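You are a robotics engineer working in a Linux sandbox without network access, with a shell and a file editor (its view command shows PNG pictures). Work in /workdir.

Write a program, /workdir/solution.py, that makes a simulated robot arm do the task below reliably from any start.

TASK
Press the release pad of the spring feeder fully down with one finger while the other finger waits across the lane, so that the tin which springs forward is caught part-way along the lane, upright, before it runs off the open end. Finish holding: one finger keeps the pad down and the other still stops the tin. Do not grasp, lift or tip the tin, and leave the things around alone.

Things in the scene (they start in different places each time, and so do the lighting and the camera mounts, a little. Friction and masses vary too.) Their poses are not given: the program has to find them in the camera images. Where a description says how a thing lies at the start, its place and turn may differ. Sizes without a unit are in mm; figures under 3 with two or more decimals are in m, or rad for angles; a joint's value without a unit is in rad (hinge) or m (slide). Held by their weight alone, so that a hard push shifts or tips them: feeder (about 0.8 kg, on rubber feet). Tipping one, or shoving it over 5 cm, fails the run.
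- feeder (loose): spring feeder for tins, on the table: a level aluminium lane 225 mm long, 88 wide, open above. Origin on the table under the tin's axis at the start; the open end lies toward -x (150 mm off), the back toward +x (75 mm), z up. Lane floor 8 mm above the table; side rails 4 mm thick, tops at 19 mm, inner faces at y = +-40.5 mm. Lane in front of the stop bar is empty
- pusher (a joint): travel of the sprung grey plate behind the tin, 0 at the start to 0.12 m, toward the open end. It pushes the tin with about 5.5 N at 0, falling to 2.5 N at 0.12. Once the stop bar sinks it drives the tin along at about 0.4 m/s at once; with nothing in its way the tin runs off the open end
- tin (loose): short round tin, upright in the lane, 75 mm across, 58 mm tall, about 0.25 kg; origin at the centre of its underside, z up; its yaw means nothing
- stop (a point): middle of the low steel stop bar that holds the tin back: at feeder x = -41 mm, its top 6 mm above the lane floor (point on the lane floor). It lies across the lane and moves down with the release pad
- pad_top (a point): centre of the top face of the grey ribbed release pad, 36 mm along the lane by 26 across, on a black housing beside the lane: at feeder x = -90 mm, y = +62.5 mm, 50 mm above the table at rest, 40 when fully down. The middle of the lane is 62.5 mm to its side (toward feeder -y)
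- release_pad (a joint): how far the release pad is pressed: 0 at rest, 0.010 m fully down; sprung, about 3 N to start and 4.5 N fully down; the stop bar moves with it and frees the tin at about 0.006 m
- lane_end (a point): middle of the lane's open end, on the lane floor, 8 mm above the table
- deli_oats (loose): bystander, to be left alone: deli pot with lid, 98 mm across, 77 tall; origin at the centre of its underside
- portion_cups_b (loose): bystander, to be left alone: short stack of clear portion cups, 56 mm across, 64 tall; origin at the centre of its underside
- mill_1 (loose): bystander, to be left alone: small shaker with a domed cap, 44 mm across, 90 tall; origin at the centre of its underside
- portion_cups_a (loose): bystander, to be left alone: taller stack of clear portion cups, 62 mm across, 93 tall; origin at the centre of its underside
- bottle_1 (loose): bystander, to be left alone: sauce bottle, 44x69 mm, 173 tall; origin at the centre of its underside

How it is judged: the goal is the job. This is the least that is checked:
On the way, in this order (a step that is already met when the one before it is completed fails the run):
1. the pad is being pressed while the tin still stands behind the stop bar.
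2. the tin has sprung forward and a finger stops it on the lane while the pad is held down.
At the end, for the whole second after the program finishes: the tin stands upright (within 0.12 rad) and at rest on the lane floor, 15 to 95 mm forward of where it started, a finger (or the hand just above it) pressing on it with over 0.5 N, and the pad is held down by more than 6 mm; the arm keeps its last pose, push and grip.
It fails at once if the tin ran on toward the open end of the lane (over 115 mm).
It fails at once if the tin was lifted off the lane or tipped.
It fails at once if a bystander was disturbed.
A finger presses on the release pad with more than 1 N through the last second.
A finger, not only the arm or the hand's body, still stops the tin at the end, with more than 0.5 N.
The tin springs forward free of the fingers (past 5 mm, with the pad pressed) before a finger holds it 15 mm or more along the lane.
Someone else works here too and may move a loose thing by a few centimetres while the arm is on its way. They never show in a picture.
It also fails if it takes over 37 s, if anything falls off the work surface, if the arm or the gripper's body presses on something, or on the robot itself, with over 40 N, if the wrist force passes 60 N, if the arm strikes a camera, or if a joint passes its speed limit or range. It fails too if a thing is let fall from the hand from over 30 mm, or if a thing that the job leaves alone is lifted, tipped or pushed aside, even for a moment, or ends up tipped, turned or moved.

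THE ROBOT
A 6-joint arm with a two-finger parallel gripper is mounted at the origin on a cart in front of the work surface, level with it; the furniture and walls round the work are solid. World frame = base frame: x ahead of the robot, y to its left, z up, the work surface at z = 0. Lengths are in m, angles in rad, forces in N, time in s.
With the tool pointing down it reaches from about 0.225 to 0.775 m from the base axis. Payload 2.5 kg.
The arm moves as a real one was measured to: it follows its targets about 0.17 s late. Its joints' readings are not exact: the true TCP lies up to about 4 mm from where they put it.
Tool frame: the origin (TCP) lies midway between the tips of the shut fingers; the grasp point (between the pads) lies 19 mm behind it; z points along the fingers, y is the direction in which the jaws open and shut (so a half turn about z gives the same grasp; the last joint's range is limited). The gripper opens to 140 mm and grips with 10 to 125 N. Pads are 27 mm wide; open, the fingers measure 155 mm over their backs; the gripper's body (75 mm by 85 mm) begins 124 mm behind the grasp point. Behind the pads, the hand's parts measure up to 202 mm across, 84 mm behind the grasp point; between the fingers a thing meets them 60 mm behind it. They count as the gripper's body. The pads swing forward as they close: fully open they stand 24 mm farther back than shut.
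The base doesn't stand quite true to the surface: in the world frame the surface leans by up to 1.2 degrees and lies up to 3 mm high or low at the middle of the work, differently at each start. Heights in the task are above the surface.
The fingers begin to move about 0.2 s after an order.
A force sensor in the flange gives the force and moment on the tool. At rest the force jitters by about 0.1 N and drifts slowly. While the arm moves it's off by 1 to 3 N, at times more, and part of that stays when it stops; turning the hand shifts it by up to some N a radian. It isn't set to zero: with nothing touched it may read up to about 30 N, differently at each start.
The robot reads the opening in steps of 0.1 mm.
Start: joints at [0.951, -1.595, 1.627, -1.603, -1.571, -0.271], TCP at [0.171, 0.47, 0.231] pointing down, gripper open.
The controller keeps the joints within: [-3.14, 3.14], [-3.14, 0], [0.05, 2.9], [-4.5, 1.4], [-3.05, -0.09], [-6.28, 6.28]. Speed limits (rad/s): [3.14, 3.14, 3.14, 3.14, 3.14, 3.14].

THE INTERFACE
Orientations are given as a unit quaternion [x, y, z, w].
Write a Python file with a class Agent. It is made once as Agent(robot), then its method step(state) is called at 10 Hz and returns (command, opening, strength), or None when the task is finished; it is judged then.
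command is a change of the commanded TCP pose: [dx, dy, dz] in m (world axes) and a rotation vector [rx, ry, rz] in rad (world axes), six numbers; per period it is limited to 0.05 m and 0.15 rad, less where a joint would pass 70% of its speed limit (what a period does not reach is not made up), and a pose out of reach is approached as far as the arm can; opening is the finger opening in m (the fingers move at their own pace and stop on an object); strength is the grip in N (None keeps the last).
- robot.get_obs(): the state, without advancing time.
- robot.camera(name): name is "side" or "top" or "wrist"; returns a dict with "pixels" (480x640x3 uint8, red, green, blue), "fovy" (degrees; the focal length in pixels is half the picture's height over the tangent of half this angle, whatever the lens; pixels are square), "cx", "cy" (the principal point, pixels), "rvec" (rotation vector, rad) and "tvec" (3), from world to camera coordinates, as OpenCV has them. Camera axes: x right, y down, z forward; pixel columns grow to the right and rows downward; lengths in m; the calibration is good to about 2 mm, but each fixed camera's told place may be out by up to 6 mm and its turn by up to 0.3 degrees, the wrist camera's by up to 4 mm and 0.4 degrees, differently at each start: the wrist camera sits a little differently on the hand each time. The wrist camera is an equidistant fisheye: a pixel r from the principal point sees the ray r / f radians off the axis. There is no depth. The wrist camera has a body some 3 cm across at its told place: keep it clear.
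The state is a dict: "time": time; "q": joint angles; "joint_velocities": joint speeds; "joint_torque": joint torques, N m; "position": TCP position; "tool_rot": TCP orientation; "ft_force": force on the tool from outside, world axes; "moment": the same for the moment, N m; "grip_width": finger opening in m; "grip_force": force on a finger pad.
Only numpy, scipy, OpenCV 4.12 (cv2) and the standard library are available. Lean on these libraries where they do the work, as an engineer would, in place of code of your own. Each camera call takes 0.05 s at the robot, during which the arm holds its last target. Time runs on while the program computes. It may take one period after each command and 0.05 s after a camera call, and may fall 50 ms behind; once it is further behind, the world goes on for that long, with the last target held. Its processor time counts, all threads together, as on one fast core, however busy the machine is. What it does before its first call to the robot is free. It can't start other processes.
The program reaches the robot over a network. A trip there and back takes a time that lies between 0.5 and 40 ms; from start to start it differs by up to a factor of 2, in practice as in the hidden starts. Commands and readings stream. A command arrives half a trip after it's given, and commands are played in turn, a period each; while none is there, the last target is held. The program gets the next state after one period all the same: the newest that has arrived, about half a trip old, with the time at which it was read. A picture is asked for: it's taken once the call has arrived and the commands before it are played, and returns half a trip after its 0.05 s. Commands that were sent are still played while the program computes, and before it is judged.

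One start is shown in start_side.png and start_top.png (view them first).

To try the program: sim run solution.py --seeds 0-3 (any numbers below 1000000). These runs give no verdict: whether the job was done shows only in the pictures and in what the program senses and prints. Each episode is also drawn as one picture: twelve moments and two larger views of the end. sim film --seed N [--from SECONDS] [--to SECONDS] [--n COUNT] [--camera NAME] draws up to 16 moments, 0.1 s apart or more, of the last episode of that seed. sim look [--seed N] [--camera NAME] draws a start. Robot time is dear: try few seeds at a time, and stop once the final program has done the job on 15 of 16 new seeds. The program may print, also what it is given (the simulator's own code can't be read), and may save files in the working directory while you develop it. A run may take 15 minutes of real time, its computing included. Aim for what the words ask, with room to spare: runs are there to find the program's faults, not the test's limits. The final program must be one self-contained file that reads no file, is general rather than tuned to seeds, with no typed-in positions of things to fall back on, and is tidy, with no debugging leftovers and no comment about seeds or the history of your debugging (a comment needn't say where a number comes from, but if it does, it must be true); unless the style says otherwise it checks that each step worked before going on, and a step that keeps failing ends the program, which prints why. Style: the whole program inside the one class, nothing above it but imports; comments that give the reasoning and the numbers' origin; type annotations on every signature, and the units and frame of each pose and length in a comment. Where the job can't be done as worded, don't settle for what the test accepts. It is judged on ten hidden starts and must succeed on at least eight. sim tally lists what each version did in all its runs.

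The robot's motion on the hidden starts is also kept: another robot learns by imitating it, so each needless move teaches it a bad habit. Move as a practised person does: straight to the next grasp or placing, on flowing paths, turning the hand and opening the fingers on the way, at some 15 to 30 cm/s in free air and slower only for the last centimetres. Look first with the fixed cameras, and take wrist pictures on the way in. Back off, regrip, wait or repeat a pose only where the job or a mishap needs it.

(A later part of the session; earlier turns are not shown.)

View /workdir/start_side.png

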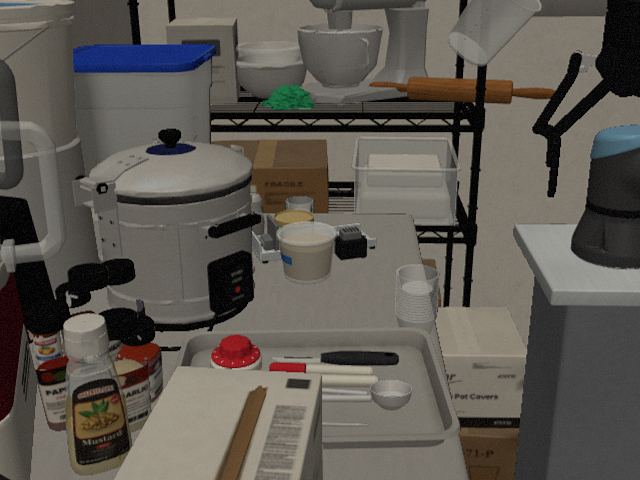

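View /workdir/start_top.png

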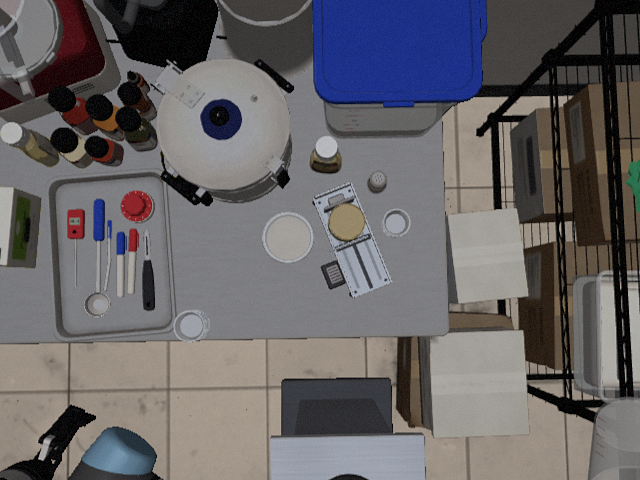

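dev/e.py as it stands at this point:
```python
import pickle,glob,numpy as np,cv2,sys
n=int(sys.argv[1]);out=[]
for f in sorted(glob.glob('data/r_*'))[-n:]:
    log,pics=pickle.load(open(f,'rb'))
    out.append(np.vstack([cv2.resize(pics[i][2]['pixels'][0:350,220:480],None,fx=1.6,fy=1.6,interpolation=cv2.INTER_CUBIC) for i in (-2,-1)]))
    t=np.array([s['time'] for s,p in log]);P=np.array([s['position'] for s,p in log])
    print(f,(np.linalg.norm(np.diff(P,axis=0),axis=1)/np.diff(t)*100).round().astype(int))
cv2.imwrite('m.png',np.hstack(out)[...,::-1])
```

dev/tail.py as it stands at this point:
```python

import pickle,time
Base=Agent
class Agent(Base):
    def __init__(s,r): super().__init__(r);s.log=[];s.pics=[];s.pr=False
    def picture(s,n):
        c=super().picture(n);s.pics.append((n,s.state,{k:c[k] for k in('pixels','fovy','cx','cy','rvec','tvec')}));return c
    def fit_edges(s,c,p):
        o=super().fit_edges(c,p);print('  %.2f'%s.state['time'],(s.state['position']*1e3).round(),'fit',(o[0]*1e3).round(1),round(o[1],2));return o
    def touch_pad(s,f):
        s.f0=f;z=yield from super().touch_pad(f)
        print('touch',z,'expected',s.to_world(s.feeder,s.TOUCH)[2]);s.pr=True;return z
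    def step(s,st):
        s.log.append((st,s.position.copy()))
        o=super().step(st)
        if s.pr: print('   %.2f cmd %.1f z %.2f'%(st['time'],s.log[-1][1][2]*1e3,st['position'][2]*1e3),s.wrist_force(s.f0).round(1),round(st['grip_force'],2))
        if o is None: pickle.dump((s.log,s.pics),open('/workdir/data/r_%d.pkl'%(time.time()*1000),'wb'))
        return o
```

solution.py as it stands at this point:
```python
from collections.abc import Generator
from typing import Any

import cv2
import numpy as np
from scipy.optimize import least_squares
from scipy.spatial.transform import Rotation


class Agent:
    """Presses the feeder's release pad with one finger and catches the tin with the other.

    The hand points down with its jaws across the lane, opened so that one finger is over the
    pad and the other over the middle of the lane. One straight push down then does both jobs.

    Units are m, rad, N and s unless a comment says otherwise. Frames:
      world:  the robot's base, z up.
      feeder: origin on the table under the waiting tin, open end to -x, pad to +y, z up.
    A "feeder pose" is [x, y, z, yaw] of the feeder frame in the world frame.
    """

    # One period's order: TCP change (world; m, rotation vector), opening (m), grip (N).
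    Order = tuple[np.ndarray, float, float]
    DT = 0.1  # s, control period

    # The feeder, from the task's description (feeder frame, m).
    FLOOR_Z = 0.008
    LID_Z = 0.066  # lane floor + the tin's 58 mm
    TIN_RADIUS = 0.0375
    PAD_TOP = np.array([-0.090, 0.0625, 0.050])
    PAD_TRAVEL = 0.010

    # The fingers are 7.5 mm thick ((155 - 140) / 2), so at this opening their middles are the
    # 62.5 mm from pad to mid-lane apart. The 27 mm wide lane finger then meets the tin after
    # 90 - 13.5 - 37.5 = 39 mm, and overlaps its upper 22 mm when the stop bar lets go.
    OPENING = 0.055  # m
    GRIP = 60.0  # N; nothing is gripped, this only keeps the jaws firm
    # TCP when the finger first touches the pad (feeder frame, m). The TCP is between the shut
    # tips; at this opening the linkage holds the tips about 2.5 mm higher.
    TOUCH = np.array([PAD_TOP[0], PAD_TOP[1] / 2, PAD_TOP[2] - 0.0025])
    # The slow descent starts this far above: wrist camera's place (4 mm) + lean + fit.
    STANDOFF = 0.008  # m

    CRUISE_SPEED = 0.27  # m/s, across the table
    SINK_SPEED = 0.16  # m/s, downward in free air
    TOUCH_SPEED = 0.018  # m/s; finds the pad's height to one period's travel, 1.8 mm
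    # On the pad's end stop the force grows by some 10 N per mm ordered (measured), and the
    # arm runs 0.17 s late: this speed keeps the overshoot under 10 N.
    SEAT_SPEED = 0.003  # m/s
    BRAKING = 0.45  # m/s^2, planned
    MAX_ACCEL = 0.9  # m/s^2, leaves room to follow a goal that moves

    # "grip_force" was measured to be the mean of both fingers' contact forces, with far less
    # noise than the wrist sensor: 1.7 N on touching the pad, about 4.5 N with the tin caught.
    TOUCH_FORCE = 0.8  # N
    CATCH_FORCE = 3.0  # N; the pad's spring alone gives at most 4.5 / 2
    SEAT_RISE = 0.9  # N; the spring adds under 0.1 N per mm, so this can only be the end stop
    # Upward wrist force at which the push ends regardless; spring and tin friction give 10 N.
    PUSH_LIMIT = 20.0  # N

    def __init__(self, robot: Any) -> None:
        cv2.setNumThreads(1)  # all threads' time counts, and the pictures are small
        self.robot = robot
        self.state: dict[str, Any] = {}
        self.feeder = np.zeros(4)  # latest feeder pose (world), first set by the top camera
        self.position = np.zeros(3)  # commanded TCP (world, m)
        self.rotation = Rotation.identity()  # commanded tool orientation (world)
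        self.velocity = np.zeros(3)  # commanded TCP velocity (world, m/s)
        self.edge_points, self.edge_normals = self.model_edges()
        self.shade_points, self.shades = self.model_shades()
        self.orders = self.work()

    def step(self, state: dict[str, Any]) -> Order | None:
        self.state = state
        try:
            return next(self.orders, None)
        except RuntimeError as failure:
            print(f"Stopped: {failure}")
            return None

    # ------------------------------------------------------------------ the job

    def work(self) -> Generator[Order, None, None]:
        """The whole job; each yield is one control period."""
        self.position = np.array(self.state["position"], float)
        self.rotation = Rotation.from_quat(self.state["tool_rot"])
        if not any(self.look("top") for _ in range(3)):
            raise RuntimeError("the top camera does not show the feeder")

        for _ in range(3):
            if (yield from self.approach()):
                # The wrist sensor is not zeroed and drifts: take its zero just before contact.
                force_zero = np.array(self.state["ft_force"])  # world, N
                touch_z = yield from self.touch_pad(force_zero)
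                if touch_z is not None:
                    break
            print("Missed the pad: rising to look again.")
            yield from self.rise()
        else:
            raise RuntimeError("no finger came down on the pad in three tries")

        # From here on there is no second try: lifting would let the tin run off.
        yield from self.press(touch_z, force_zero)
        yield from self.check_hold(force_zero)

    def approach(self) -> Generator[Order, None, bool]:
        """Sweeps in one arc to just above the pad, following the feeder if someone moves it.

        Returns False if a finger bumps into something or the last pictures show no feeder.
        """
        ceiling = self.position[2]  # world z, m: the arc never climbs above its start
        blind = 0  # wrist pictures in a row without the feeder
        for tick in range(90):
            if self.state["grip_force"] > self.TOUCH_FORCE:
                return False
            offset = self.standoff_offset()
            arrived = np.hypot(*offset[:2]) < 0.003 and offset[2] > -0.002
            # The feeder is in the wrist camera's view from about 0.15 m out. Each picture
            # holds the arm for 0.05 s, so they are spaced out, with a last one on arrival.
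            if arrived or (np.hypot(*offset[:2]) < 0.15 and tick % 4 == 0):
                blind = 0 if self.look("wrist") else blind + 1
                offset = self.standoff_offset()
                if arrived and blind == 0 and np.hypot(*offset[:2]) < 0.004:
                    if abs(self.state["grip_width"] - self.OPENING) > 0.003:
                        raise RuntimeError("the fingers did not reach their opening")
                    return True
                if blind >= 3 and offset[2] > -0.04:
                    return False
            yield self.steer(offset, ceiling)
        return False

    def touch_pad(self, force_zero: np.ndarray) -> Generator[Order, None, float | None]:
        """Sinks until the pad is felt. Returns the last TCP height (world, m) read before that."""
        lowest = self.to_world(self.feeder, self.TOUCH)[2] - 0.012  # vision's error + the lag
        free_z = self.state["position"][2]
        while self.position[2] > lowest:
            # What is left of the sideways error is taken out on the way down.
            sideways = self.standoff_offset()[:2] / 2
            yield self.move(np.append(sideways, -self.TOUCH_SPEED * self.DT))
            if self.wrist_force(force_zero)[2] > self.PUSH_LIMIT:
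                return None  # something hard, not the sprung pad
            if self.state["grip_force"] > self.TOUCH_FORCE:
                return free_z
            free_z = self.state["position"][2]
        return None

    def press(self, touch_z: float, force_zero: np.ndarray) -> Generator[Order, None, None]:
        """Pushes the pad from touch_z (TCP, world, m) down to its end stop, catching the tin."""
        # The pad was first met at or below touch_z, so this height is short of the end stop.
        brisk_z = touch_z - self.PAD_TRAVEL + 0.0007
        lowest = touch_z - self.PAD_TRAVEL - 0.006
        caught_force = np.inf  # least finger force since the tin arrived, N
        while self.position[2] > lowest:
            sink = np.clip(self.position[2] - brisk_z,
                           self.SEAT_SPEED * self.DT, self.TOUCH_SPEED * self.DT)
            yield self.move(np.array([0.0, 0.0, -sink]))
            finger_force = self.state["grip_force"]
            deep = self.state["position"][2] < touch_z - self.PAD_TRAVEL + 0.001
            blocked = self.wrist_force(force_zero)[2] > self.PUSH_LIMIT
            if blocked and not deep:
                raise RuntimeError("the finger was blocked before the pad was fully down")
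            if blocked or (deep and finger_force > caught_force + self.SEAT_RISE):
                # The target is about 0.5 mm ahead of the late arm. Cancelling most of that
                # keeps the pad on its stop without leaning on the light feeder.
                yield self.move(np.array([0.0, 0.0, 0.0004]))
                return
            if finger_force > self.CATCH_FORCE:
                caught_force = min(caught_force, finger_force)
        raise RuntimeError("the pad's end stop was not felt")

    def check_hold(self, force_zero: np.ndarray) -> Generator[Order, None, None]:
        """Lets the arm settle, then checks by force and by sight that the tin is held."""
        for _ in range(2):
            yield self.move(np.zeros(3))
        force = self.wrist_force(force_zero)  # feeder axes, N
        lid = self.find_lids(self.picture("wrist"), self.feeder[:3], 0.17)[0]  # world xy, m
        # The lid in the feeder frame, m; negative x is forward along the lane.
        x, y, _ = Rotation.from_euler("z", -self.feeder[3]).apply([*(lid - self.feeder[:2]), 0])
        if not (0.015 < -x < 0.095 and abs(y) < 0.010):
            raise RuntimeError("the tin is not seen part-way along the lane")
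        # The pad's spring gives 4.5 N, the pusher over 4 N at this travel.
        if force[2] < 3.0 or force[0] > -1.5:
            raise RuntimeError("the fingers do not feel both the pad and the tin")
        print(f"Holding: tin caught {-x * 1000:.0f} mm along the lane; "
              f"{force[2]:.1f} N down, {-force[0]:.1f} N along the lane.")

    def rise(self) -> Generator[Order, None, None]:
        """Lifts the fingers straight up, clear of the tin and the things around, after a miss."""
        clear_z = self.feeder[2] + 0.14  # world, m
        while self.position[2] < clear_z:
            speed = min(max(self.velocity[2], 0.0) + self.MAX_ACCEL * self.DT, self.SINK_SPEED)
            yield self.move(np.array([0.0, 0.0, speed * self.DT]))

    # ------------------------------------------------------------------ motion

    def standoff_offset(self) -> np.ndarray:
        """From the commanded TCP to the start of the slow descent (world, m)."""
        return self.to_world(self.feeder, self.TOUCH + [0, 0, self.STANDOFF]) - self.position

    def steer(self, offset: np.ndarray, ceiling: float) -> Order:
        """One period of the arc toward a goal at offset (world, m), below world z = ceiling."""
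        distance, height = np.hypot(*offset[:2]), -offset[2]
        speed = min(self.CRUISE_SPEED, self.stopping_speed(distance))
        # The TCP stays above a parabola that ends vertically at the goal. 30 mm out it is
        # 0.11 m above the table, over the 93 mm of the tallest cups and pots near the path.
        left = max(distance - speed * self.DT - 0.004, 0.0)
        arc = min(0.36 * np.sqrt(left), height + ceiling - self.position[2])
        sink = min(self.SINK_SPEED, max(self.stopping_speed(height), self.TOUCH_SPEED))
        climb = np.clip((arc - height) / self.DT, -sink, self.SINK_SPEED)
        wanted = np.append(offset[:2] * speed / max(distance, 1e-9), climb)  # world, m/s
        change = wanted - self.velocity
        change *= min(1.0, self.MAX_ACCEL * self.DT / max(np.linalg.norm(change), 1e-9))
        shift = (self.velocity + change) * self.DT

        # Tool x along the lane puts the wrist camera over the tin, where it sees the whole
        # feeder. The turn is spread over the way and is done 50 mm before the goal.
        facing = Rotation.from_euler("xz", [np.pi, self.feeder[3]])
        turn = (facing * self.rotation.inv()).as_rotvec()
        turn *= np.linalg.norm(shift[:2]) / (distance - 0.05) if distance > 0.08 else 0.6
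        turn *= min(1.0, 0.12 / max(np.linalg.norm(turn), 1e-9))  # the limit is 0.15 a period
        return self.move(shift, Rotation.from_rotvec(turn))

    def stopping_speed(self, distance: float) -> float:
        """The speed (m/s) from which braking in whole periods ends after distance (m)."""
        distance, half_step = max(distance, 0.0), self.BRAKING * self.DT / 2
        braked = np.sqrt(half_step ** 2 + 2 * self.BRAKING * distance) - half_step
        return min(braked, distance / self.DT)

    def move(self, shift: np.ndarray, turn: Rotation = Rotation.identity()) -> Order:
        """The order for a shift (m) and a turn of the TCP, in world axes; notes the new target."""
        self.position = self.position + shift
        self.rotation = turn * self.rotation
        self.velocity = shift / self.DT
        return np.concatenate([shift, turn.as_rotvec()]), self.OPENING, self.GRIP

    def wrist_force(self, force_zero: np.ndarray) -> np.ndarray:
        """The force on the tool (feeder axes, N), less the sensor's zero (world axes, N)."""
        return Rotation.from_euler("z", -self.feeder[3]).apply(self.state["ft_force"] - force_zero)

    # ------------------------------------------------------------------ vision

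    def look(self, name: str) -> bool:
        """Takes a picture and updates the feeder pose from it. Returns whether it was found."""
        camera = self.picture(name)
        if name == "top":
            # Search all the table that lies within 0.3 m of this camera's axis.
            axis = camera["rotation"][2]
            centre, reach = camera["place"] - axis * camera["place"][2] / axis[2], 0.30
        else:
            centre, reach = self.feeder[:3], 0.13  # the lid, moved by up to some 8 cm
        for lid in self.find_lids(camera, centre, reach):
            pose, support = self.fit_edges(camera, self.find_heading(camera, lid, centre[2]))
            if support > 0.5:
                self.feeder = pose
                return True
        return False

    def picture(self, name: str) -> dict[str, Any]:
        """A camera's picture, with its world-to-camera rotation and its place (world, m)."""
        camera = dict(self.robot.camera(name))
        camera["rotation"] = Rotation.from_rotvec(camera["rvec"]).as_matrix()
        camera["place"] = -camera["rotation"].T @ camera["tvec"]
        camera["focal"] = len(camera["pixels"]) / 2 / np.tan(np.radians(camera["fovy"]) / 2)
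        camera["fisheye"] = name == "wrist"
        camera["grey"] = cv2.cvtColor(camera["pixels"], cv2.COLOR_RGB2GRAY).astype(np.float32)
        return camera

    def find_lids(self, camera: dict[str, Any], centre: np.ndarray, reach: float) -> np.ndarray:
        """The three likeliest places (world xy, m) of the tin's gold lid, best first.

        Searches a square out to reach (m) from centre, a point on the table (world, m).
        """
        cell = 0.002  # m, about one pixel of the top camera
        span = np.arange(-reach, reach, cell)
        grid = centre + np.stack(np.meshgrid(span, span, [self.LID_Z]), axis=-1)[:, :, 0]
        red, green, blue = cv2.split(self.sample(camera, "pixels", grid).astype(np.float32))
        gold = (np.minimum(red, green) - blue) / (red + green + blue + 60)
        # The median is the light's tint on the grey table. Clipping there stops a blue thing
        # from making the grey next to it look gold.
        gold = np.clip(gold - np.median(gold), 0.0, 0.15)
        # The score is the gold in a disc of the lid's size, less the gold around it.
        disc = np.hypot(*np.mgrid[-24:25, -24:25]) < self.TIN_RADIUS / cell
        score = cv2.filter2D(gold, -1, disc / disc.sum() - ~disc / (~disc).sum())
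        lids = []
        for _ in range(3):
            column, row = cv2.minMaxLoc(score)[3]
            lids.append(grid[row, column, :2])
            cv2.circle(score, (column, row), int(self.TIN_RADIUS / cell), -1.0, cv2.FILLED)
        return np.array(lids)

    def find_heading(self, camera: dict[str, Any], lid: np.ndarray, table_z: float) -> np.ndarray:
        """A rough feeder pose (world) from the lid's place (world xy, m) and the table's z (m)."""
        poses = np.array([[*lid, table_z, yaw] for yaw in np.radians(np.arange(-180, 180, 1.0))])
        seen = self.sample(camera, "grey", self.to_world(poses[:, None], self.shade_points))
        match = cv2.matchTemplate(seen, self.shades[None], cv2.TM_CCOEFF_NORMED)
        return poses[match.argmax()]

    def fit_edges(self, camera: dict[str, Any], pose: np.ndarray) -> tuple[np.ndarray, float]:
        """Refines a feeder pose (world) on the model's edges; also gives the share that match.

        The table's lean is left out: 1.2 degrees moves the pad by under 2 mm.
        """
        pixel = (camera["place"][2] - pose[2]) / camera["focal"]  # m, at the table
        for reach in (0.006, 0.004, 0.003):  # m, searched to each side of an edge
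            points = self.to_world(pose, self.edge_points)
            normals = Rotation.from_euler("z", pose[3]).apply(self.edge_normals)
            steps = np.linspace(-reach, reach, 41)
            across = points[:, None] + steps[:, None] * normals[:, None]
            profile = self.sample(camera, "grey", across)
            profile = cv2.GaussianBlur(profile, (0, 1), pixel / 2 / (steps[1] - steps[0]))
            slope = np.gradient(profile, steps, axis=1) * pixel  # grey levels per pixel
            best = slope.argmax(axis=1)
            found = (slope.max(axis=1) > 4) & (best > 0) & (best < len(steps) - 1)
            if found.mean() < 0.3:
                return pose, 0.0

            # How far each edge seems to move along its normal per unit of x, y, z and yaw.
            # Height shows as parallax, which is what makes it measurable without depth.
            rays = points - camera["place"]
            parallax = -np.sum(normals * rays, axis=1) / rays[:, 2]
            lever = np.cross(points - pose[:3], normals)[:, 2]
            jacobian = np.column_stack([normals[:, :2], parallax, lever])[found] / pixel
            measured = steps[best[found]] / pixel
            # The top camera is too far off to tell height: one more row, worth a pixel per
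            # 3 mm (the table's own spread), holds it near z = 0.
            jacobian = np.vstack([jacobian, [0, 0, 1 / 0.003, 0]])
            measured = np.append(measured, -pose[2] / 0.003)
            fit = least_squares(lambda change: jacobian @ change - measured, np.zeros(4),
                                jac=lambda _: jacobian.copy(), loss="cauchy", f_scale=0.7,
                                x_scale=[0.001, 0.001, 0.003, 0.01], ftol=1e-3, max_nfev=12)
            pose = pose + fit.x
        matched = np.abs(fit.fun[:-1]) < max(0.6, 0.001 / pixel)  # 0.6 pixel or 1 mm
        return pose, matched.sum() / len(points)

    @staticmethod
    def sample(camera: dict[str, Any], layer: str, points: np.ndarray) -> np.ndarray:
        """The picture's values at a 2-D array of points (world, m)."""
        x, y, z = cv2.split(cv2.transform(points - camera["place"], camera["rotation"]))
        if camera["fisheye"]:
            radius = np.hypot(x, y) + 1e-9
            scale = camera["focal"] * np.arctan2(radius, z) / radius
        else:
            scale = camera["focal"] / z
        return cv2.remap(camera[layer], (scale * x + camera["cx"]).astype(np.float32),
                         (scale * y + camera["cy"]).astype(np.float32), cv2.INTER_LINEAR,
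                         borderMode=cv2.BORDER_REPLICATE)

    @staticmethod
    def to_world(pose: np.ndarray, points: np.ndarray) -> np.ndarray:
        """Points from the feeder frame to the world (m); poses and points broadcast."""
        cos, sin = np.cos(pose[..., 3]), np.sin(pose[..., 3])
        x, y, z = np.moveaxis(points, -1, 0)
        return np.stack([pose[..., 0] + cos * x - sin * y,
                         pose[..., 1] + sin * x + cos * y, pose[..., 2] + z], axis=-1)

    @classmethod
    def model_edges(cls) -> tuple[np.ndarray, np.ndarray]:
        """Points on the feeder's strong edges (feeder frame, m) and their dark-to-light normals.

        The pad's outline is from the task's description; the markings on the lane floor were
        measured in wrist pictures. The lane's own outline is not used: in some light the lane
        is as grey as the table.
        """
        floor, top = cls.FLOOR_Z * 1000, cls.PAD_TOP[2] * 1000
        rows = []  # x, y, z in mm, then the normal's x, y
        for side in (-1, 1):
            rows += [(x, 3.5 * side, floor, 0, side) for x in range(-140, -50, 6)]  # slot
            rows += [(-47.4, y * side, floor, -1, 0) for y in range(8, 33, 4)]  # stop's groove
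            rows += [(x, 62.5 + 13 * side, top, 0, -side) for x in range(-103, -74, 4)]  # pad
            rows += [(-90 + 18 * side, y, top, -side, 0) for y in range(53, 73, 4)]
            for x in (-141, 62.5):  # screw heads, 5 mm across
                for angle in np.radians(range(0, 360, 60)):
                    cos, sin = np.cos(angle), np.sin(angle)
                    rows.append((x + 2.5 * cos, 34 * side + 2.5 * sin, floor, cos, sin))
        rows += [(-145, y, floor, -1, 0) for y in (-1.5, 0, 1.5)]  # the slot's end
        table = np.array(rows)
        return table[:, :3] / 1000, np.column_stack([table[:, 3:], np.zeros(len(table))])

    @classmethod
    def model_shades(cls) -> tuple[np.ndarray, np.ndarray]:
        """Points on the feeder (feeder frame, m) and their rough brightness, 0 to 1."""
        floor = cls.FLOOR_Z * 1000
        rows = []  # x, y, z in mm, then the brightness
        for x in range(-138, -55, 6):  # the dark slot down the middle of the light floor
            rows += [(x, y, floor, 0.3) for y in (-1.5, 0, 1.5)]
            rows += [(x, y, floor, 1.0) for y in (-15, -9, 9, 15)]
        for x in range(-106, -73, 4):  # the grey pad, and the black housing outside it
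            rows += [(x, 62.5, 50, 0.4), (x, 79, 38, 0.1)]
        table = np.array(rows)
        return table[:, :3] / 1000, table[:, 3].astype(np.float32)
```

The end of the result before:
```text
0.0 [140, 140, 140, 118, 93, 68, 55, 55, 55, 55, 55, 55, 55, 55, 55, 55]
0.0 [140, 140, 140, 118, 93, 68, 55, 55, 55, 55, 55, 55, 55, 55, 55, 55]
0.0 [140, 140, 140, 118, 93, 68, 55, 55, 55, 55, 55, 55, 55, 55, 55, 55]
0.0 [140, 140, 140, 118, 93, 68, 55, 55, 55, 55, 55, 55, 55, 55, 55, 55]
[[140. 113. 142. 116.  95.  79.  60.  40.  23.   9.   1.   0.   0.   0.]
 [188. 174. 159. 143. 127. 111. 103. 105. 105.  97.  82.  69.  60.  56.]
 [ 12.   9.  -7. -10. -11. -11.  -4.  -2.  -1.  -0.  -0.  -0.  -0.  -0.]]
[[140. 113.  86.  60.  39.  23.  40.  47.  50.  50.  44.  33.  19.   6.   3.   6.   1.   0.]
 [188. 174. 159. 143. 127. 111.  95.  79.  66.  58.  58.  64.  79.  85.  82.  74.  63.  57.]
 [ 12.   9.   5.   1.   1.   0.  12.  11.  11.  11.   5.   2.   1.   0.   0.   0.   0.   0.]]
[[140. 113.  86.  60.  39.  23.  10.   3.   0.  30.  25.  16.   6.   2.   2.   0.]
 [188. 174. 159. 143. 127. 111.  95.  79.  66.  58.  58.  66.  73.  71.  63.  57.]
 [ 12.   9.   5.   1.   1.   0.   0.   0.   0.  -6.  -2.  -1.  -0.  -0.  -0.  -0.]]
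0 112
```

```bash
cd /workdir; sed -i 's/tick % 4 == 0/tick % 3 == 0/' solution.py; sed -i "s/if s.pr: print/if o is None: print/" dev/tail.py; sed -i '1i np.set_printoptions(suppress=True)' dev/tail.py; cat solution.py dev/tail.py > dev/logged.py; sim run dev/logged.py --seeds 100-105
```

```text
seed 100: ran (6.62 s)
  peaks (forces smoothed over 0.04 s; joint_speed as a share of its limit): {'wrist_N': 16.97, 'joint_speed': 0.24}
  printed:
      0.00 [171. 470. 231.] fit [552.6 -78.7  -6.7 217.5] 0.9
      2.15 [406.  32. 166.] fit [552.3 -69.5  -2.3 206.9] 0.6
      2.51 [441. -29. 119.] fit [552.9 -67.3  -1.6 210.7] 0.75
      2.86 [457. -54.  73.] fit [552.2 -65.7  -0.6 212.4] 0.87
      3.01 [458. -55.  61.] fit [552.1 -65.5   0.3 212.2] 0.88
    touch 0.05055600895305336 expected 0.047793605173383324
    Holding: tin caught 41 mm along the lane; 11.3 N down, 7.4 N along the lane.
       5.26 cmd 38.4 z 38.64 [-7.4  2.  11.3] 6.43
seed 101: ran (6.42 s)
  peaks (forces smoothed over 0.04 s; joint_speed as a share of its limit): {'wrist_N': 18.53, 'joint_speed': 0.22}
  printed:
      0.00 [171. 470. 231.] fit [585.2 -45.   -0.8 127.1] 0.97
      1.85 [398. 121. 203.] fit [  719.1    21.6    -8.2 -2892.2] 0.0
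      1.85 [398. 121. 203.] fit [583.3 -41.4   0.  124.9] 0.79
      2.21 [443.  52. 160.] fit [583.7 -41.2   0.  125.6] 0.81
      2.56 [477.  -0. 112.] fit [583.8 -41.1   0.1 126.9] 0.82
      2.91 [490. -20.  69.] fit [583.8 -41.1   1.6 127.5] 0.79
    touch 0.04662437107629538 expected 0.04906347249690764
    Holding: tin caught 38 mm along the lane; 13.8 N down, 7.9 N along the lane.
       5.06 cmd 35.6 z 36.03 [-7.9  1.6 13.8] 6.6
seed 102: ran (5.81 s)
  peaks (forces smoothed over 0.04 s; joint_speed as a share of its limit): {'wrist_N': 17.51, 'joint_speed': 0.21}
  printed:
      0.00 [171. 470. 231.] fit [ 592.1  -14.    -6.6 -283.8] 1.0
      1.85 [432. 146. 178.] fit [ 586.9  -15.2   -7.4 -283.2] 0.86
      2.20 [479.  84. 132.] fit [ 587.1  -15.    -6.4 -283.9] 0.99
      2.56 [505.  47.  84.] fit [ 587.   -14.9   -6.  -285.4] 0.85
      2.81 [509.  41.  58.] fit [ 587.   -14.9   -5.7 -285.2] 0.89
    touch 0.04697353535317278 expected 0.04178123653272533
    Holding: tin caught 35 mm along the lane; 12.7 N down, 8.0 N along the lane.
       4.46 cmd 36.3 z 36.61 [-8.   0.3 12.7] 6.4
seed 103: ran (6.81 s)
  peaks (forces smoothed over 0.04 s; joint_speed as a share of its limit): {'wrist_N': 16.5, 'joint_speed': 0.23}
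  printed:
      0.00 [171. 470. 231.] fit [586.5 -68.3  -8.8 505.7] 0.92
      2.15 [422.  40. 181.] fit [584.3 -78.9  -3.7 495.8] 0.88
      2.50 [460. -31. 144.] fit [584.7 -78.2  -2.9 498. ] 0.81
      2.86 [484. -80.  97.] fit [585.  -78.   -2.6 498.3] 0.87
      3.11 [490. -92.  68.] fit [584.9 -77.8  -0.6 498.6] 0.79
    touch 0.046620495256236474 expected 0.046917106278356394
    Holding: tin caught 38 mm along the lane; 11.6 N down, 5.5 N along the lane.
       5.46 cmd 34.7 z 35.20 [-5.5  2.4 11.6] 6.69
seed 104: ran (6.31 s)
  peaks (forces smoothed over 0.04 s; joint_speed as a share of its limit): {'wrist_N': 19.65, 'joint_speed': 0.22}
  printed:
      0.00 [171. 470. 231.] fit [577.4 -34.8 -13.6 316.8] 1.0
      1.85 [391. 116. 190.] fit [581.2 -33.7  -3.5 315.4] 0.9
      2.20 [435.  47. 160.] fit [581.4 -32.3  -2.2 315. ] 0.92
      2.56 [471.  -7. 115.] fit [581.4 -31.5  -1.3 314.8] 0.9
      2.91 [485. -28.  70.] fit [581.2 -31.5  -0.7 313.9] 0.87
    touch 0.04802309822156585 expected 0.04680430317112104
    Holding: tin caught 40 mm along the lane; 15.2 N down, 8.1 N along the lane.
       4.96 cmd 37.0 z 37.44 [-8.1  2.2 15.2] 7.68
seed 105: ran (6.02 s)
  peaks (forces smoothed over 0.04 s; joint_speed as a share of its limit): {'wrist_N': 19.88, 'joint_speed': 0.19}
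  printed:
      0.00 [171. 470. 231.] fit [559.5 166.   -1.6   4.7] 0.97
      1.25 [359. 299. 191.] fit [555.6 156.5   0.3  12.1] 0.86
      1.61 [416. 242. 150.] fit [554.9 157.    1.7  13.4] 0.84
      1.96 [453. 200. 103.] fit [554.4 157.7   2.3  12.3] 0.94
      2.21 [463. 189.  73.] fit [554.  158.    3.5  13.1] 0.88
    touch 0.05353606270289872 expected 0.050951950020518194
    Holding: tin caught 36 mm along the lane; 13.9 N down, 10.0 N along the lane.
       4.66 cmd 41.0 z 41.44 [-10.   -0.7  13.9] 7.51
seed 100 drawn, picture: /workdir/pics/film_13_100.png
seed 101 drawn, picture: /workdir/pics/film_13_101.png
seed 102 drawn, picture: /workdir/pics/film_13_102.png
seed 103 drawn, picture: /workdir/pics/film_13_103.png
seed 104 drawn, picture: /workdir/pics/film_13_104.png
seed 105 drawn, picture: /workdir/pics/film_13_105.png
6 run
```

```bash
cd /workdir; python3 - <<'E'
s=open('solution.py').read()
def rep(a,b):
    global s
    assert a in s,a
    s=s.replace(a,b)
rep("""        lid = self.find_lids(self.picture("wrist"), self.feeder[:3], 0.17)[0]  # world xy, m
""","""        # Only the lane's surroundings are searched, as other yellow things may stand near.
        mid_lane = self.to_world(self.feeder, np.array([-0.055, 0.0, 0.0]))  # world, m
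        lid = self.find_lids(self.picture("wrist"), mid_lane, 0.10)[0]  # world xy, m
""")
rep("STANDOFF = 0.008","STANDOFF = 0.010")
rep("wrist camera's place (4 mm) + lean + fit.","the wrist camera's place (4 mm), the table's\n    # lean (2 mm), the fit (2 mm) and a period's travel.")
rep("self.PAD_TRAVEL - 0.006","self.PAD_TRAVEL - 0.007  # well past any end stop")
rep("""            fit = least_squares(lambda change: jacobian @ change - measured, np.zeros(4),
                                jac=lambda _: jacobian.copy(), loss="cauchy", f_scale=0.7,
                                x_scale=[0.001, 0.001, 0.003, 0.01], ftol=1e-3, max_nfev=12)
""","""            # The robust loss discounts edges that a finger or the tin hides.
            fit = least_squares(self.misfit, np.zeros(4), args=(jacobian, measured),
                                loss="cauchy", f_scale=0.7, ftol=1e-3, max_nfev=12,
                                x_scale=[0.001, 0.001, 0.003, 0.01])
""")
rep("""    @staticmethod
    def sample(""","""    @staticmethod
    def misfit(change: np.ndarray, jacobian: np.ndarray, measured: np.ndarray) -> np.ndarray:
        \"\"\"Each edge's offset (pixels) that is left after a change of feeder pose (world).\"\"\"
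        return jacobian @ change - measured

    @staticmethod
    def sample(""")
rep("""        for lid in self.find_lids(camera, centre, reach):
""","""        # Another yellow thing can outscore the lid: half the feeder's edges must confirm it.
        for lid in self.find_lids(camera, centre, reach):
""")
rep("""0.012  # vision's error + the lag
        free_z = self.state["position"][2]
""","""0.012  # vision's error + the lag
        free_z = self.state["position"][2]  # like lowest, a TCP height (world, m)
""")
rep("""is short of the end stop.
""","""is short of the end stop.
        # Both are commanded TCP heights (world, m).
""")
rep("so this height is short","so brisk_z is short")
rep("Both are commanded","It and lowest are commanded")
rep("""        distance, height = np.hypot(*offset[:2]), -offset[2]
""","""        distance, height = np.hypot(*offset[:2]), -offset[2]  # m, across to and above the goal
""")
open('solution.py','w').write(s)
E
cat solution.py dev/tail.py > dev/f1.py; cat >> dev/f1.py <<'E'
Base2=Agent
class Agent(Base2):
    # believes in a displaced feeder until low over it, then misses the pad once
    tries=0
    def look(s,n):
        ok=super().look(n)
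        if s.tries==0:
            if s.position[2]>0.11: s.feeder=s.feeder+[-.02,-.025,0,.12]
        return ok
    def touch_pad(s,f):
        s.tries+=1
        if s.tries==1: s.feeder=s.feeder+[0,0,.02,0]
        return (yield from super().touch_pad(f))
E
sed -i "s/print('touch',z,/print('touch',z,/" dev/f1.py; sim run dev/f1.py --seeds 106; python3 dev/e.py 1
```

```text
seed 106: ran (9.72 s)
  peaks (forces smoothed over 0.04 s; joint_speed as a share of its limit): {'wrist_N': 19.09, 'joint_speed': 0.23}
  printed:
      0.00 [171. 470. 231.] fit [573.1 -30.8  -5.6 -50.8] 0.99
      1.85 [381. 110. 195.] fit [573.3 -23.7  -5.1 -51.5] 0.82
      2.20 [422.  41. 151.] fit [573.9 -22.7  -2.6 -51.5] 0.9
      2.56 [452.  -7. 103.] fit [574.1 -22.8  -1.9 -52.9] 0.85
      2.91 [469. -19.  72.] fit [574.  -22.9  -1.6 -52.8] 0.8
      3.26 [484.   6.  87.] fit [573.4 -23.   -1.7 -54.4] 0.77
      3.61 [486.  16.  71.] fit [573.4 -23.5  -1.9 -56.8] 0.74
      3.77 [485.  14.  60.] fit [573.4 -23.5  -1.6 -55.7] 0.8
    touch None expected 0.0658941194405332
    Missed the pad: rising to look again.
      4.62 [486.  13. 134.] fit [  701.4    28.5    18.4 -1117. ] 0.0
      4.62 [486.  13. 134.] fit [573.8 -22.8  -1.5 -55.6] 0.8
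      4.97 [486.  13. 162.] fit [573.8 -22.4  -1.9 -54.3] 0.81
      5.32 [486.  14. 129.] fit [573.8 -22.7  -0.9 -55.2] 0.82
      5.67 [486.  13.  82.] fit [573.5 -23.3  -1.4 -56.2] 0.75
      5.83 [486.  13.  67.] fit [573.6 -23.3  -1.3 -54.6] 0.73
    touch 0.04931422802954133 expected 0.04623117025069675
    Holding: tin caught 37 mm along the lane; 13.4 N down, 8.5 N along the lane.
       8.38 cmd 36.8 z 37.20 [-8.5  1.  13.4] 7.37
seed 106 drawn, picture: /workdir/pics/film_14_106.png
1 run
data/r_1799217230450.pkl [ 1  6 14 21 25 26 27 27 27 27 27 27 27 27 27 28 29 29 26 25 28 23 19 20
 15 10  7  7 11 12  7  6 10  7  3  1  5 11 15 16 16 16 13  7  2  5 11 14
 13 12 14 10  5  3  2  2  2  2  2  2  2  2  1  1  0  0  0  0  0  0  0  0
  0  0  0  0  0]
```

```bash
cd /workdir; sim run solution.py --seeds 2000-2007 | tee r1.txt | grep -v 'printed:'; cat > dev/ends.py <<'E'
import sys,cv2,numpy as np
fs=[l.split()[-1] for l in open(sys.argv[1]) if 'picture:' in l]
im=[cv2.imread(f) for f in fs]
a=[np.vstack([cv2.resize(i[720:1000,130:500],(444,336)),cv2.resize(i[760:1020,790:1060],(444,428))[:380]]) for i in im]
cv2.imwrite('m.png',np.vstack([np.hstack(a[:4]),np.hstack(a[4:])]))
E
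python3 dev/ends.py r1.txt
```

View /workdir/m.png

```text
seed 2000: ran (6.71 s)
  peaks (forces smoothed over 0.04 s; joint_speed as a share of its limit): {'wrist_N': 18.68, 'joint_speed': 0.22}
    Holding: tin caught 37 mm along the lane; 12.2 N down, 7.8 N along the lane.
seed 2001: ran (6.86 s, 0.15 s of it while the program computed)
  peaks (forces smoothed over 0.04 s; joint_speed as a share of its limit): {'wrist_N': 18.73, 'joint_speed': 0.24}
    Holding: tin caught 41 mm along the lane; 13.0 N down, 6.3 N along the lane.
seed 2002: ran (6.27 s, 0.06 s of it while the program computed)
  peaks (forces smoothed over 0.04 s; joint_speed as a share of its limit): {'wrist_N': 18.98, 'joint_speed': 0.21}
    Holding: tin caught 37 mm along the lane; 14.0 N down, 8.9 N along the lane.
seed 2003: ran (6.31 s)
  peaks (forces smoothed over 0.04 s; joint_speed as a share of its limit): {'wrist_N': 18.13, 'joint_speed': 0.22}
    Holding: tin caught 39 mm along the lane; 14.0 N down, 7.5 N along the lane.
seed 2004: ran (6.07 s, 0.06 s of it while the program computed)
  peaks (forces smoothed over 0.04 s; joint_speed as a share of its limit): {'wrist_N': 18.96, 'joint_speed': 0.21}
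    Holding: tin caught 37 mm along the lane; 13.9 N down, 9.2 N along the lane.
seed 2005: ran (6.92 s, 0.11 s of it while the program computed)
  peaks (forces smoothed over 0.04 s; joint_speed as a share of its limit): {'wrist_N': 19.79, 'joint_speed': 0.23}
    Holding: tin caught 36 mm along the lane; 15.5 N down, 7.7 N along the lane.
seed 2006: ran (6.21 s)
  peaks (forces smoothed over 0.04 s; joint_speed as a share of its limit): {'wrist_N': 19.43, 'joint_speed': 0.21}
    Holding: tin caught 39 mm along the lane; 14.6 N down, 9.6 N along the lane.
seed 2007: ran (5.87 s, 0.06 s of it while the program computed)
  peaks (forces smoothed over 0.04 s; joint_speed as a share of its limit): {'wrist_N': 12.19, 'joint_speed': 0.22}
    Holding: tin caught 39 mm along the lane; 7.8 N down, 5.2 N along the lane.
seed 2000 drawn, picture: /workdir/pics/film_22_2000.png
seed 2001 drawn, picture: /workdir/pics/film_22_2001.png
seed 2002 drawn, picture: /workdir/pics/film_22_2002.png
seed 2003 drawn, picture: /workdir/pics/film_22_2003.png
seed 2004 drawn, picture: /workdir/pics/film_22_2004.png
seed 2005 drawn, picture: /workdir/pics/film_22_2005.png
seed 2006 drawn, picture: /workdir/pics/film_22_2006.png
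seed 2007 drawn, picture: /workdir/pics/film_22_2007.png
8 run
```

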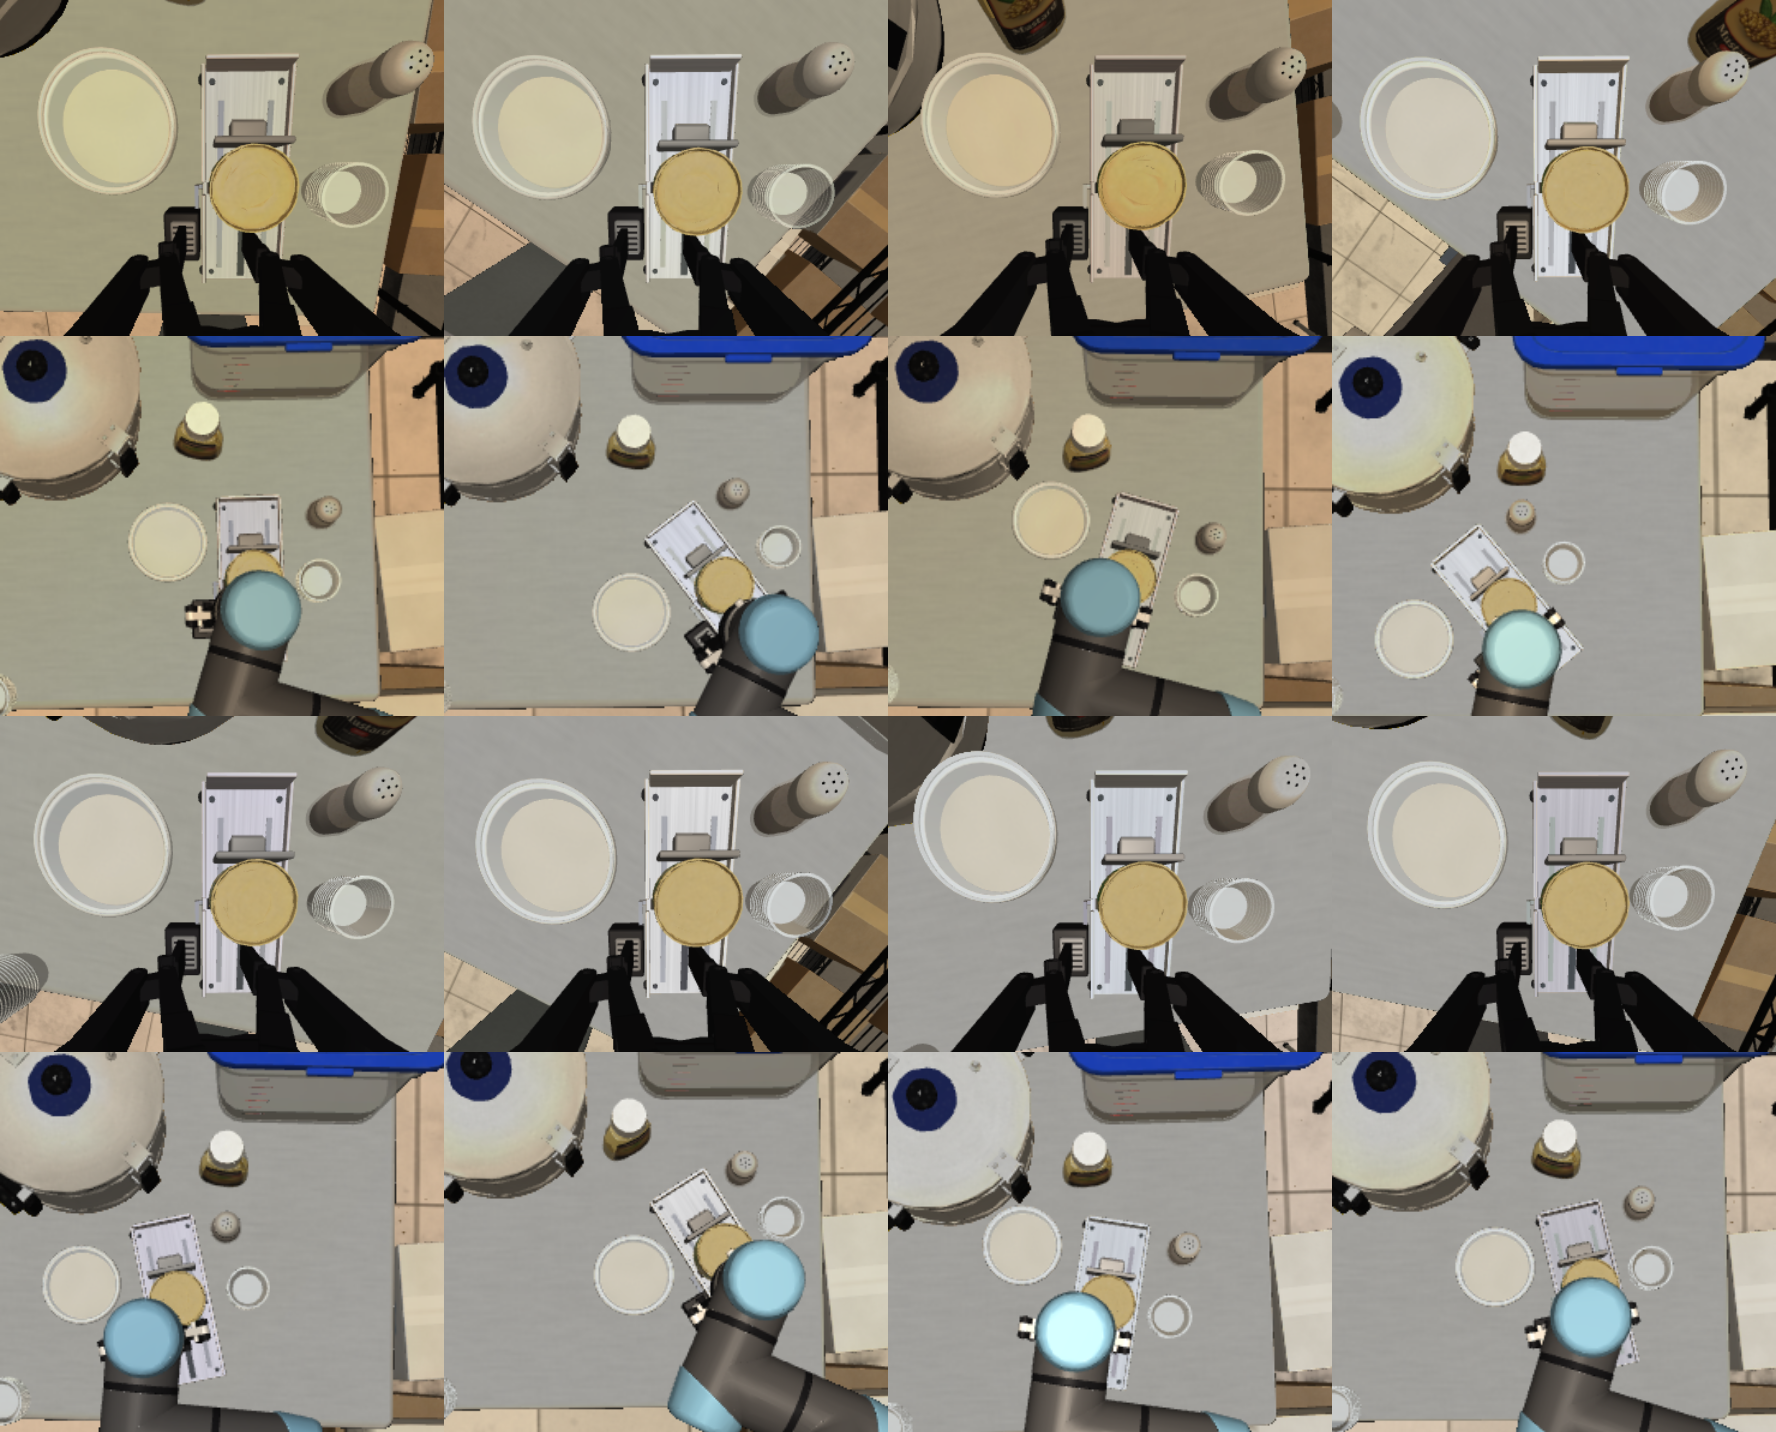

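```bash
cd /workdir; sed -i "s/if o is None: print/if s.pr: print/" dev/tail.py; cat solution.py dev/tail.py > dev/logged.py; sim run dev/logged.py --seeds 2007
```

```text
seed 2007: ran (5.82 s)
  peaks (forces smoothed over 0.04 s; joint_speed as a share of its limit): {'wrist_N': 12.02, 'joint_speed': 0.22}
  printed:
      0.00 [171. 470. 231.] fit [567.4 -14.7  -7.3 225.9] 1.0
      1.85 [396. 119. 185.] fit [  685.6    27.8    -1.5 -2788.6] 0.0
      1.85 [396. 119. 185.] fit [565.5 -17.2  -2.5 218.1] 0.89
      2.21 [437.  51. 144.] fit [565.5 -16.4  -2.  219.5] 0.84
      2.56 [464.   6.  97.] fit [565.7 -16.1  -2.1 220.2] 0.85
      2.81 [470.  -4.  68.] fit [565.5 -16.2  -2.5 220.6] 0.89
    touch 0.04844166414197043 expected 0.04498907555716944
       3.56 cmd 43.8 z 46.72 [-1.6  0.5  4. ] 1.71
       3.66 cmd 42.0 z 44.98 [-1.3  1.   4.4] 1.83
       3.76 cmd 40.2 z 43.19 [-1.2  0.9  4.5] 1.96
       3.86 cmd 39.1 z 41.47 [-0.5  1.2  4. ] 1.72
       3.96 cmd 38.8 z 40.04 [-4.2  0.3  7.9] 3.67
       4.06 cmd 38.5 z 39.43 [-6.6  1.9  9. ] 4.49
       4.16 cmd 38.2 z 39.01 [-7.   1.7  9.3] 4.59
       4.26 cmd 38.6 z 38.73 [-6.7  1.5  9.8] 4.65
       4.36 cmd 38.6 z 38.76 [-6.2  1.6  8.2] 4.5
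    Holding: tin caught 39 mm along the lane; 7.7 N down, 5.8 N along the lane.
       4.46 cmd 38.6 z 38.78 [-5.8  1.1  7.7] 4.35
seed 2007 drawn, picture: /workdir/pics/film_23_2007.png
1 run
```

```bash
cd /workdir; python3 - <<'E'
s=open('solution.py').read()
def rep(a,b):
    global s
    assert a in s,a
    s=s.replace(a,b)
rep("""    SEAT_RISE = 0.9  # N; the spring adds under 0.1 N per mm, so this can only be the end stop
""","""    SEAT_FORCE = 5.4  # N; both springs together give at most (4.5 + 5.5) / 2
    SEAT_RISE = 0.4  # N in one period; the pad's spring adds under 0.1 N per mm
""")
rep("""        caught_force = np.inf  # least finger force since the tin arrived, N
""","")
rep("""            yield self.move(np.array([0.0, 0.0, -sink]))
            finger_force = self.state["grip_force"]
""","""            before = self.state["grip_force"]
            yield self.move(np.array([0.0, 0.0, -sink]))
            now = self.state["grip_force"]
            # The tin's arrival is a jump in force too. The end stop is the one that comes with
            # the tin already there, and goes beyond what the springs can give.
            seated = before > self.CATCH_FORCE and now > max(before + self.SEAT_RISE,
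                                                             self.SEAT_FORCE)
""")
rep("(deep and finger_force > caught_force + self.SEAT_RISE)","(deep and seated)")
rep("""            if finger_force > self.CATCH_FORCE:
                caught_force = min(caught_force, finger_force)
""","")
open('solution.py','w').write(s)
E
cat solution.py dev/tail.py > dev/logged.py; sim run dev/logged.py --seeds 2007 | tail -16; sed -n 1,185p solution.py
```

```text
       3.86 cmd 39.1 z 41.47 [-0.5  1.2  4. ] 1.72
       3.96 cmd 38.8 z 40.04 [-4.2  0.3  7.9] 3.67
       4.06 cmd 38.5 z 39.43 [-6.6  1.9  9. ] 4.49
       4.16 cmd 38.2 z 39.01 [-7.   1.7  9.3] 4.59
       4.26 cmd 37.9 z 38.67 [-6.7  1.5  9.5] 4.66
       4.36 cmd 37.6 z 38.35 [-6.7  1.7  9.3] 4.73
       4.46 cmd 37.3 z 38.06 [-6.9  1.6 10. ] 4.82
       4.56 cmd 37.0 z 37.78 [-7.4  1.8 10.2] 4.82
       4.66 cmd 36.7 z 37.48 [-7.3  1.7 10. ] 4.83
       4.76 cmd 36.4 z 37.23 [-8.5  2.8 13.6] 6.61
       4.86 cmd 36.8 z 37.13 [-10.9   2.7  16.9] 8.09
       4.96 cmd 36.8 z 37.18 [-9.   2.3 14.4] 7.33
    Holding: tin caught 39 mm along the lane; 13.4 N down, 8.5 N along the lane.
       5.06 cmd 36.8 z 37.20 [-8.5  2.  13.4] 6.99
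seed 2007 drawn, picture: /workdir/pics/film_24_2007.png
1 run
from collections.abc import Generator
from typing import Any

import cv2
import numpy as np
from scipy.optimize import least_squares
from scipy.spatial.transform import Rotation


class Agent:
    """Presses the feeder's release pad with one finger and catches the tin with the other.

    The hand points down with its jaws across the lane, opened so that one finger is over the
    pad and the other over the middle of the lane. One straight push down then does both jobs.

    Units are m, rad, N and s unless a comment says otherwise. Frames:
      world:  the robot's base, z up.
      feeder: origin on the table under the waiting tin, open end to -x, pad to +y, z up.
    A "feeder pose" is [x, y, z, yaw] of the feeder frame in the world frame.
    """

    # One period's order: TCP change (world; m, rotation vector), opening (m), grip (N).
    Order = tuple[np.ndarray, float, float]
    DT = 0.1  # s, control period

    # The feeder, from the task's description (feeder frame, m).
    FLOOR_Z = 0.008
    LID_Z = 0.066  # lane floor + the tin's 58 mm
    TIN_RADIUS = 0.0375
    PAD_TOP = np.array([-0.090, 0.0625, 0.050])
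    PAD_TRAVEL = 0.010

    # The fingers are 7.5 mm thick ((155 - 140) / 2), so at this opening their middles are the
    # 62.5 mm from pad to mid-lane apart. The 27 mm wide lane finger then meets the tin after
    # 90 - 13.5 - 37.5 = 39 mm, and overlaps its upper 22 mm when the stop bar lets go.
    OPENING = 0.055  # m
    GRIP = 60.0  # N; nothing is gripped, this only keeps the jaws firm
    # TCP when the finger first touches the pad (feeder frame, m). The TCP is between the shut
    # tips; at this opening the linkage holds the tips about 2.5 mm higher.
    TOUCH = np.array([PAD_TOP[0], PAD_TOP[1] / 2, PAD_TOP[2] - 0.0025])
    # The slow descent starts this far above: the wrist camera's place (4 mm), the table's
    # lean (2 mm), the fit (2 mm) and a period's travel.
    STANDOFF = 0.010  # m

    CRUISE_SPEED = 0.27  # m/s, across the table
    SINK_SPEED = 0.16  # m/s, downward in free air
    TOUCH_SPEED = 0.018  # m/s; finds the pad's height to one period's travel, 1.8 mm
    # On the pad's end stop the force grows by some 10 N per mm ordered (measured), and the
    # arm runs 0.17 s late: this speed keeps the overshoot under 10 N.
    SEAT_SPEED = 0.003  # m/s
    BRAKING = 0.45  # m/s^2, planned
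    MAX_ACCEL = 0.9  # m/s^2, leaves room to follow a goal that moves

    # "grip_force" was measured to be the mean of both fingers' contact forces, with far less
    # noise than the wrist sensor: 1.7 N on touching the pad, about 4.5 N with the tin caught.
    TOUCH_FORCE = 0.8  # N
    CATCH_FORCE = 3.0  # N; the pad's spring alone gives at most 4.5 / 2
    SEAT_FORCE = 5.4  # N; both springs together give at most (4.5 + 5.5) / 2
    SEAT_RISE = 0.4  # N in one period; the pad's spring adds under 0.1 N per mm
    # Upward wrist force at which the push ends regardless; spring and tin friction give 10 N.
    PUSH_LIMIT = 20.0  # N

    def __init__(self, robot: Any) -> None:
        cv2.setNumThreads(1)  # all threads' time counts, and the pictures are small
        self.robot = robot
        self.state: dict[str, Any] = {}
        self.feeder = np.zeros(4)  # latest feeder pose (world), first set by the top camera
        self.position = np.zeros(3)  # commanded TCP (world, m)
        self.rotation = Rotation.identity()  # commanded tool orientation (world)
        self.velocity = np.zeros(3)  # commanded TCP velocity (world, m/s)
        self.edge_points, self.edge_normals = self.model_edges()
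        self.shade_points, self.shades = self.model_shades()
        self.orders = self.work()

    def step(self, state: dict[str, Any]) -> Order | None:
        self.state = state
        try:
            return next(self.orders, None)
        except RuntimeError as failure:
            print(f"Stopped: {failure}")
            return None

    # ------------------------------------------------------------------ the job

    def work(self) -> Generator[Order, None, None]:
        """The whole job; each yield is one control period."""
        self.position = np.array(self.state["position"], float)
        self.rotation = Rotation.from_quat(self.state["tool_rot"])
        if not any(self.look("top") for _ in range(3)):
            raise RuntimeError("the top camera does not show the feeder")

        for _ in range(3):
            if (yield from self.approach()):
                # The wrist sensor is not zeroed and drifts: take its zero just before contact.
                force_zero = np.array(self.state["ft_force"])  # world, N
                touch_z = yield from self.touch_pad(force_zero)
                if touch_z is not None:
                    break
            print("Missed the pad: rising to look again.")
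            yield from self.rise()
        else:
            raise RuntimeError("no finger came down on the pad in three tries")

        # From here on there is no second try: lifting would let the tin run off.
        yield from self.press(touch_z, force_zero)
        yield from self.check_hold(force_zero)

    def approach(self) -> Generator[Order, None, bool]:
        """Sweeps in one arc to just above the pad, following the feeder if someone moves it.

        Returns False if a finger bumps into something or the last pictures show no feeder.
        """
        ceiling = self.position[2]  # world z, m: the arc never climbs above its start
        blind = 0  # wrist pictures in a row without the feeder
        for tick in range(90):
            if self.state["grip_force"] > self.TOUCH_FORCE:
                return False
            offset = self.standoff_offset()
            arrived = np.hypot(*offset[:2]) < 0.003 and offset[2] > -0.002
            # The feeder is in the wrist camera's view from about 0.15 m out. Each picture
            # holds the arm for 0.05 s, so they are spaced out, with a last one on arrival.
            if arrived or (np.hypot(*offset[:2]) < 0.15 and tick % 3 == 0):
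                blind = 0 if self.look("wrist") else blind + 1
                offset = self.standoff_offset()
                if arrived and blind == 0 and np.hypot(*offset[:2]) < 0.004:
                    if abs(self.state["grip_width"] - self.OPENING) > 0.003:
                        raise RuntimeError("the fingers did not reach their opening")
                    return True
                if blind >= 3 and offset[2] > -0.04:
                    return False
            yield self.steer(offset, ceiling)
        return False

    def touch_pad(self, force_zero: np.ndarray) -> Generator[Order, None, float | None]:
        """Sinks until the pad is felt. Returns the last TCP height (world, m) read before that."""
        lowest = self.to_world(self.feeder, self.TOUCH)[2] - 0.012  # vision's error + the lag
        free_z = self.state["position"][2]  # like lowest, a TCP height (world, m)
        while self.position[2] > lowest:
            # What is left of the sideways error is taken out on the way down.
            sideways = self.standoff_offset()[:2] / 2
            yield self.move(np.append(sideways, -self.TOUCH_SPEED * self.DT))
            if self.wrist_force(force_zero)[2] > self.PUSH_LIMIT:
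                return None  # something hard, not the sprung pad
            if self.state["grip_force"] > self.TOUCH_FORCE:
                return free_z
            free_z = self.state["position"][2]
        return None

    def press(self, touch_z: float, force_zero: np.ndarray) -> Generator[Order, None, None]:
        """Pushes the pad from touch_z (TCP, world, m) down to its end stop, catching the tin."""
        # The pad was first met at or below touch_z, so brisk_z is short of the end stop.
        # It and lowest are commanded TCP heights (world, m).
        brisk_z = touch_z - self.PAD_TRAVEL + 0.0007
        lowest = touch_z - self.PAD_TRAVEL - 0.007  # well past any end stop
        while self.position[2] > lowest:
            sink = np.clip(self.position[2] - brisk_z,
                           self.SEAT_SPEED * self.DT, self.TOUCH_SPEED * self.DT)
            before = self.state["grip_force"]
            yield self.move(np.array([0.0, 0.0, -sink]))
            now = self.state["grip_force"]
            # The tin's arrival is a jump in force too. The end stop is the one that comes with
            # the tin already there, and goes beyond what the springs can give.
            seated = before > self.CATCH_FORCE and now > max(before + self.SEAT_RISE,
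                                                             self.SEAT_FORCE)
            deep = self.state["position"][2] < touch_z - self.PAD_TRAVEL + 0.001
            blocked = self.wrist_force(force_zero)[2] > self.PUSH_LIMIT
            if blocked and not deep:
                raise RuntimeError("the finger was blocked before the pad was fully down")
            if blocked or (deep and seated):
                # The target is about 0.5 mm ahead of the late arm. Cancelling most of that
                # keeps the pad on its stop without leaning on the light feeder.
                yield self.move(np.array([0.0, 0.0, 0.0004]))
                return
        raise RuntimeError("the pad's end stop was not felt")

    def check_hold(self, force_zero: np.ndarray) -> Generator[Order, None, None]:
        """Lets the arm settle, then checks by force and by sight that the tin is held."""
        for _ in range(2):
            yield self.move(np.zeros(3))
        force = self.wrist_force(force_zero)  # feeder axes, N
        # Only the lane's surroundings are searched, as other yellow things may stand near.
        mid_lane = self.to_world(self.feeder, np.array([-0.055, 0.0, 0.0]))  # world, m
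        lid = self.find_lids(self.picture("wrist"), mid_lane, 0.10)[0]  # world xy, m
        # The lid in the feeder frame, m; negative x is forward along the lane.
        x, y, _ = Rotation.from_euler("z", -self.feeder[3]).apply([*(lid - self.feeder[:2]), 0])
```

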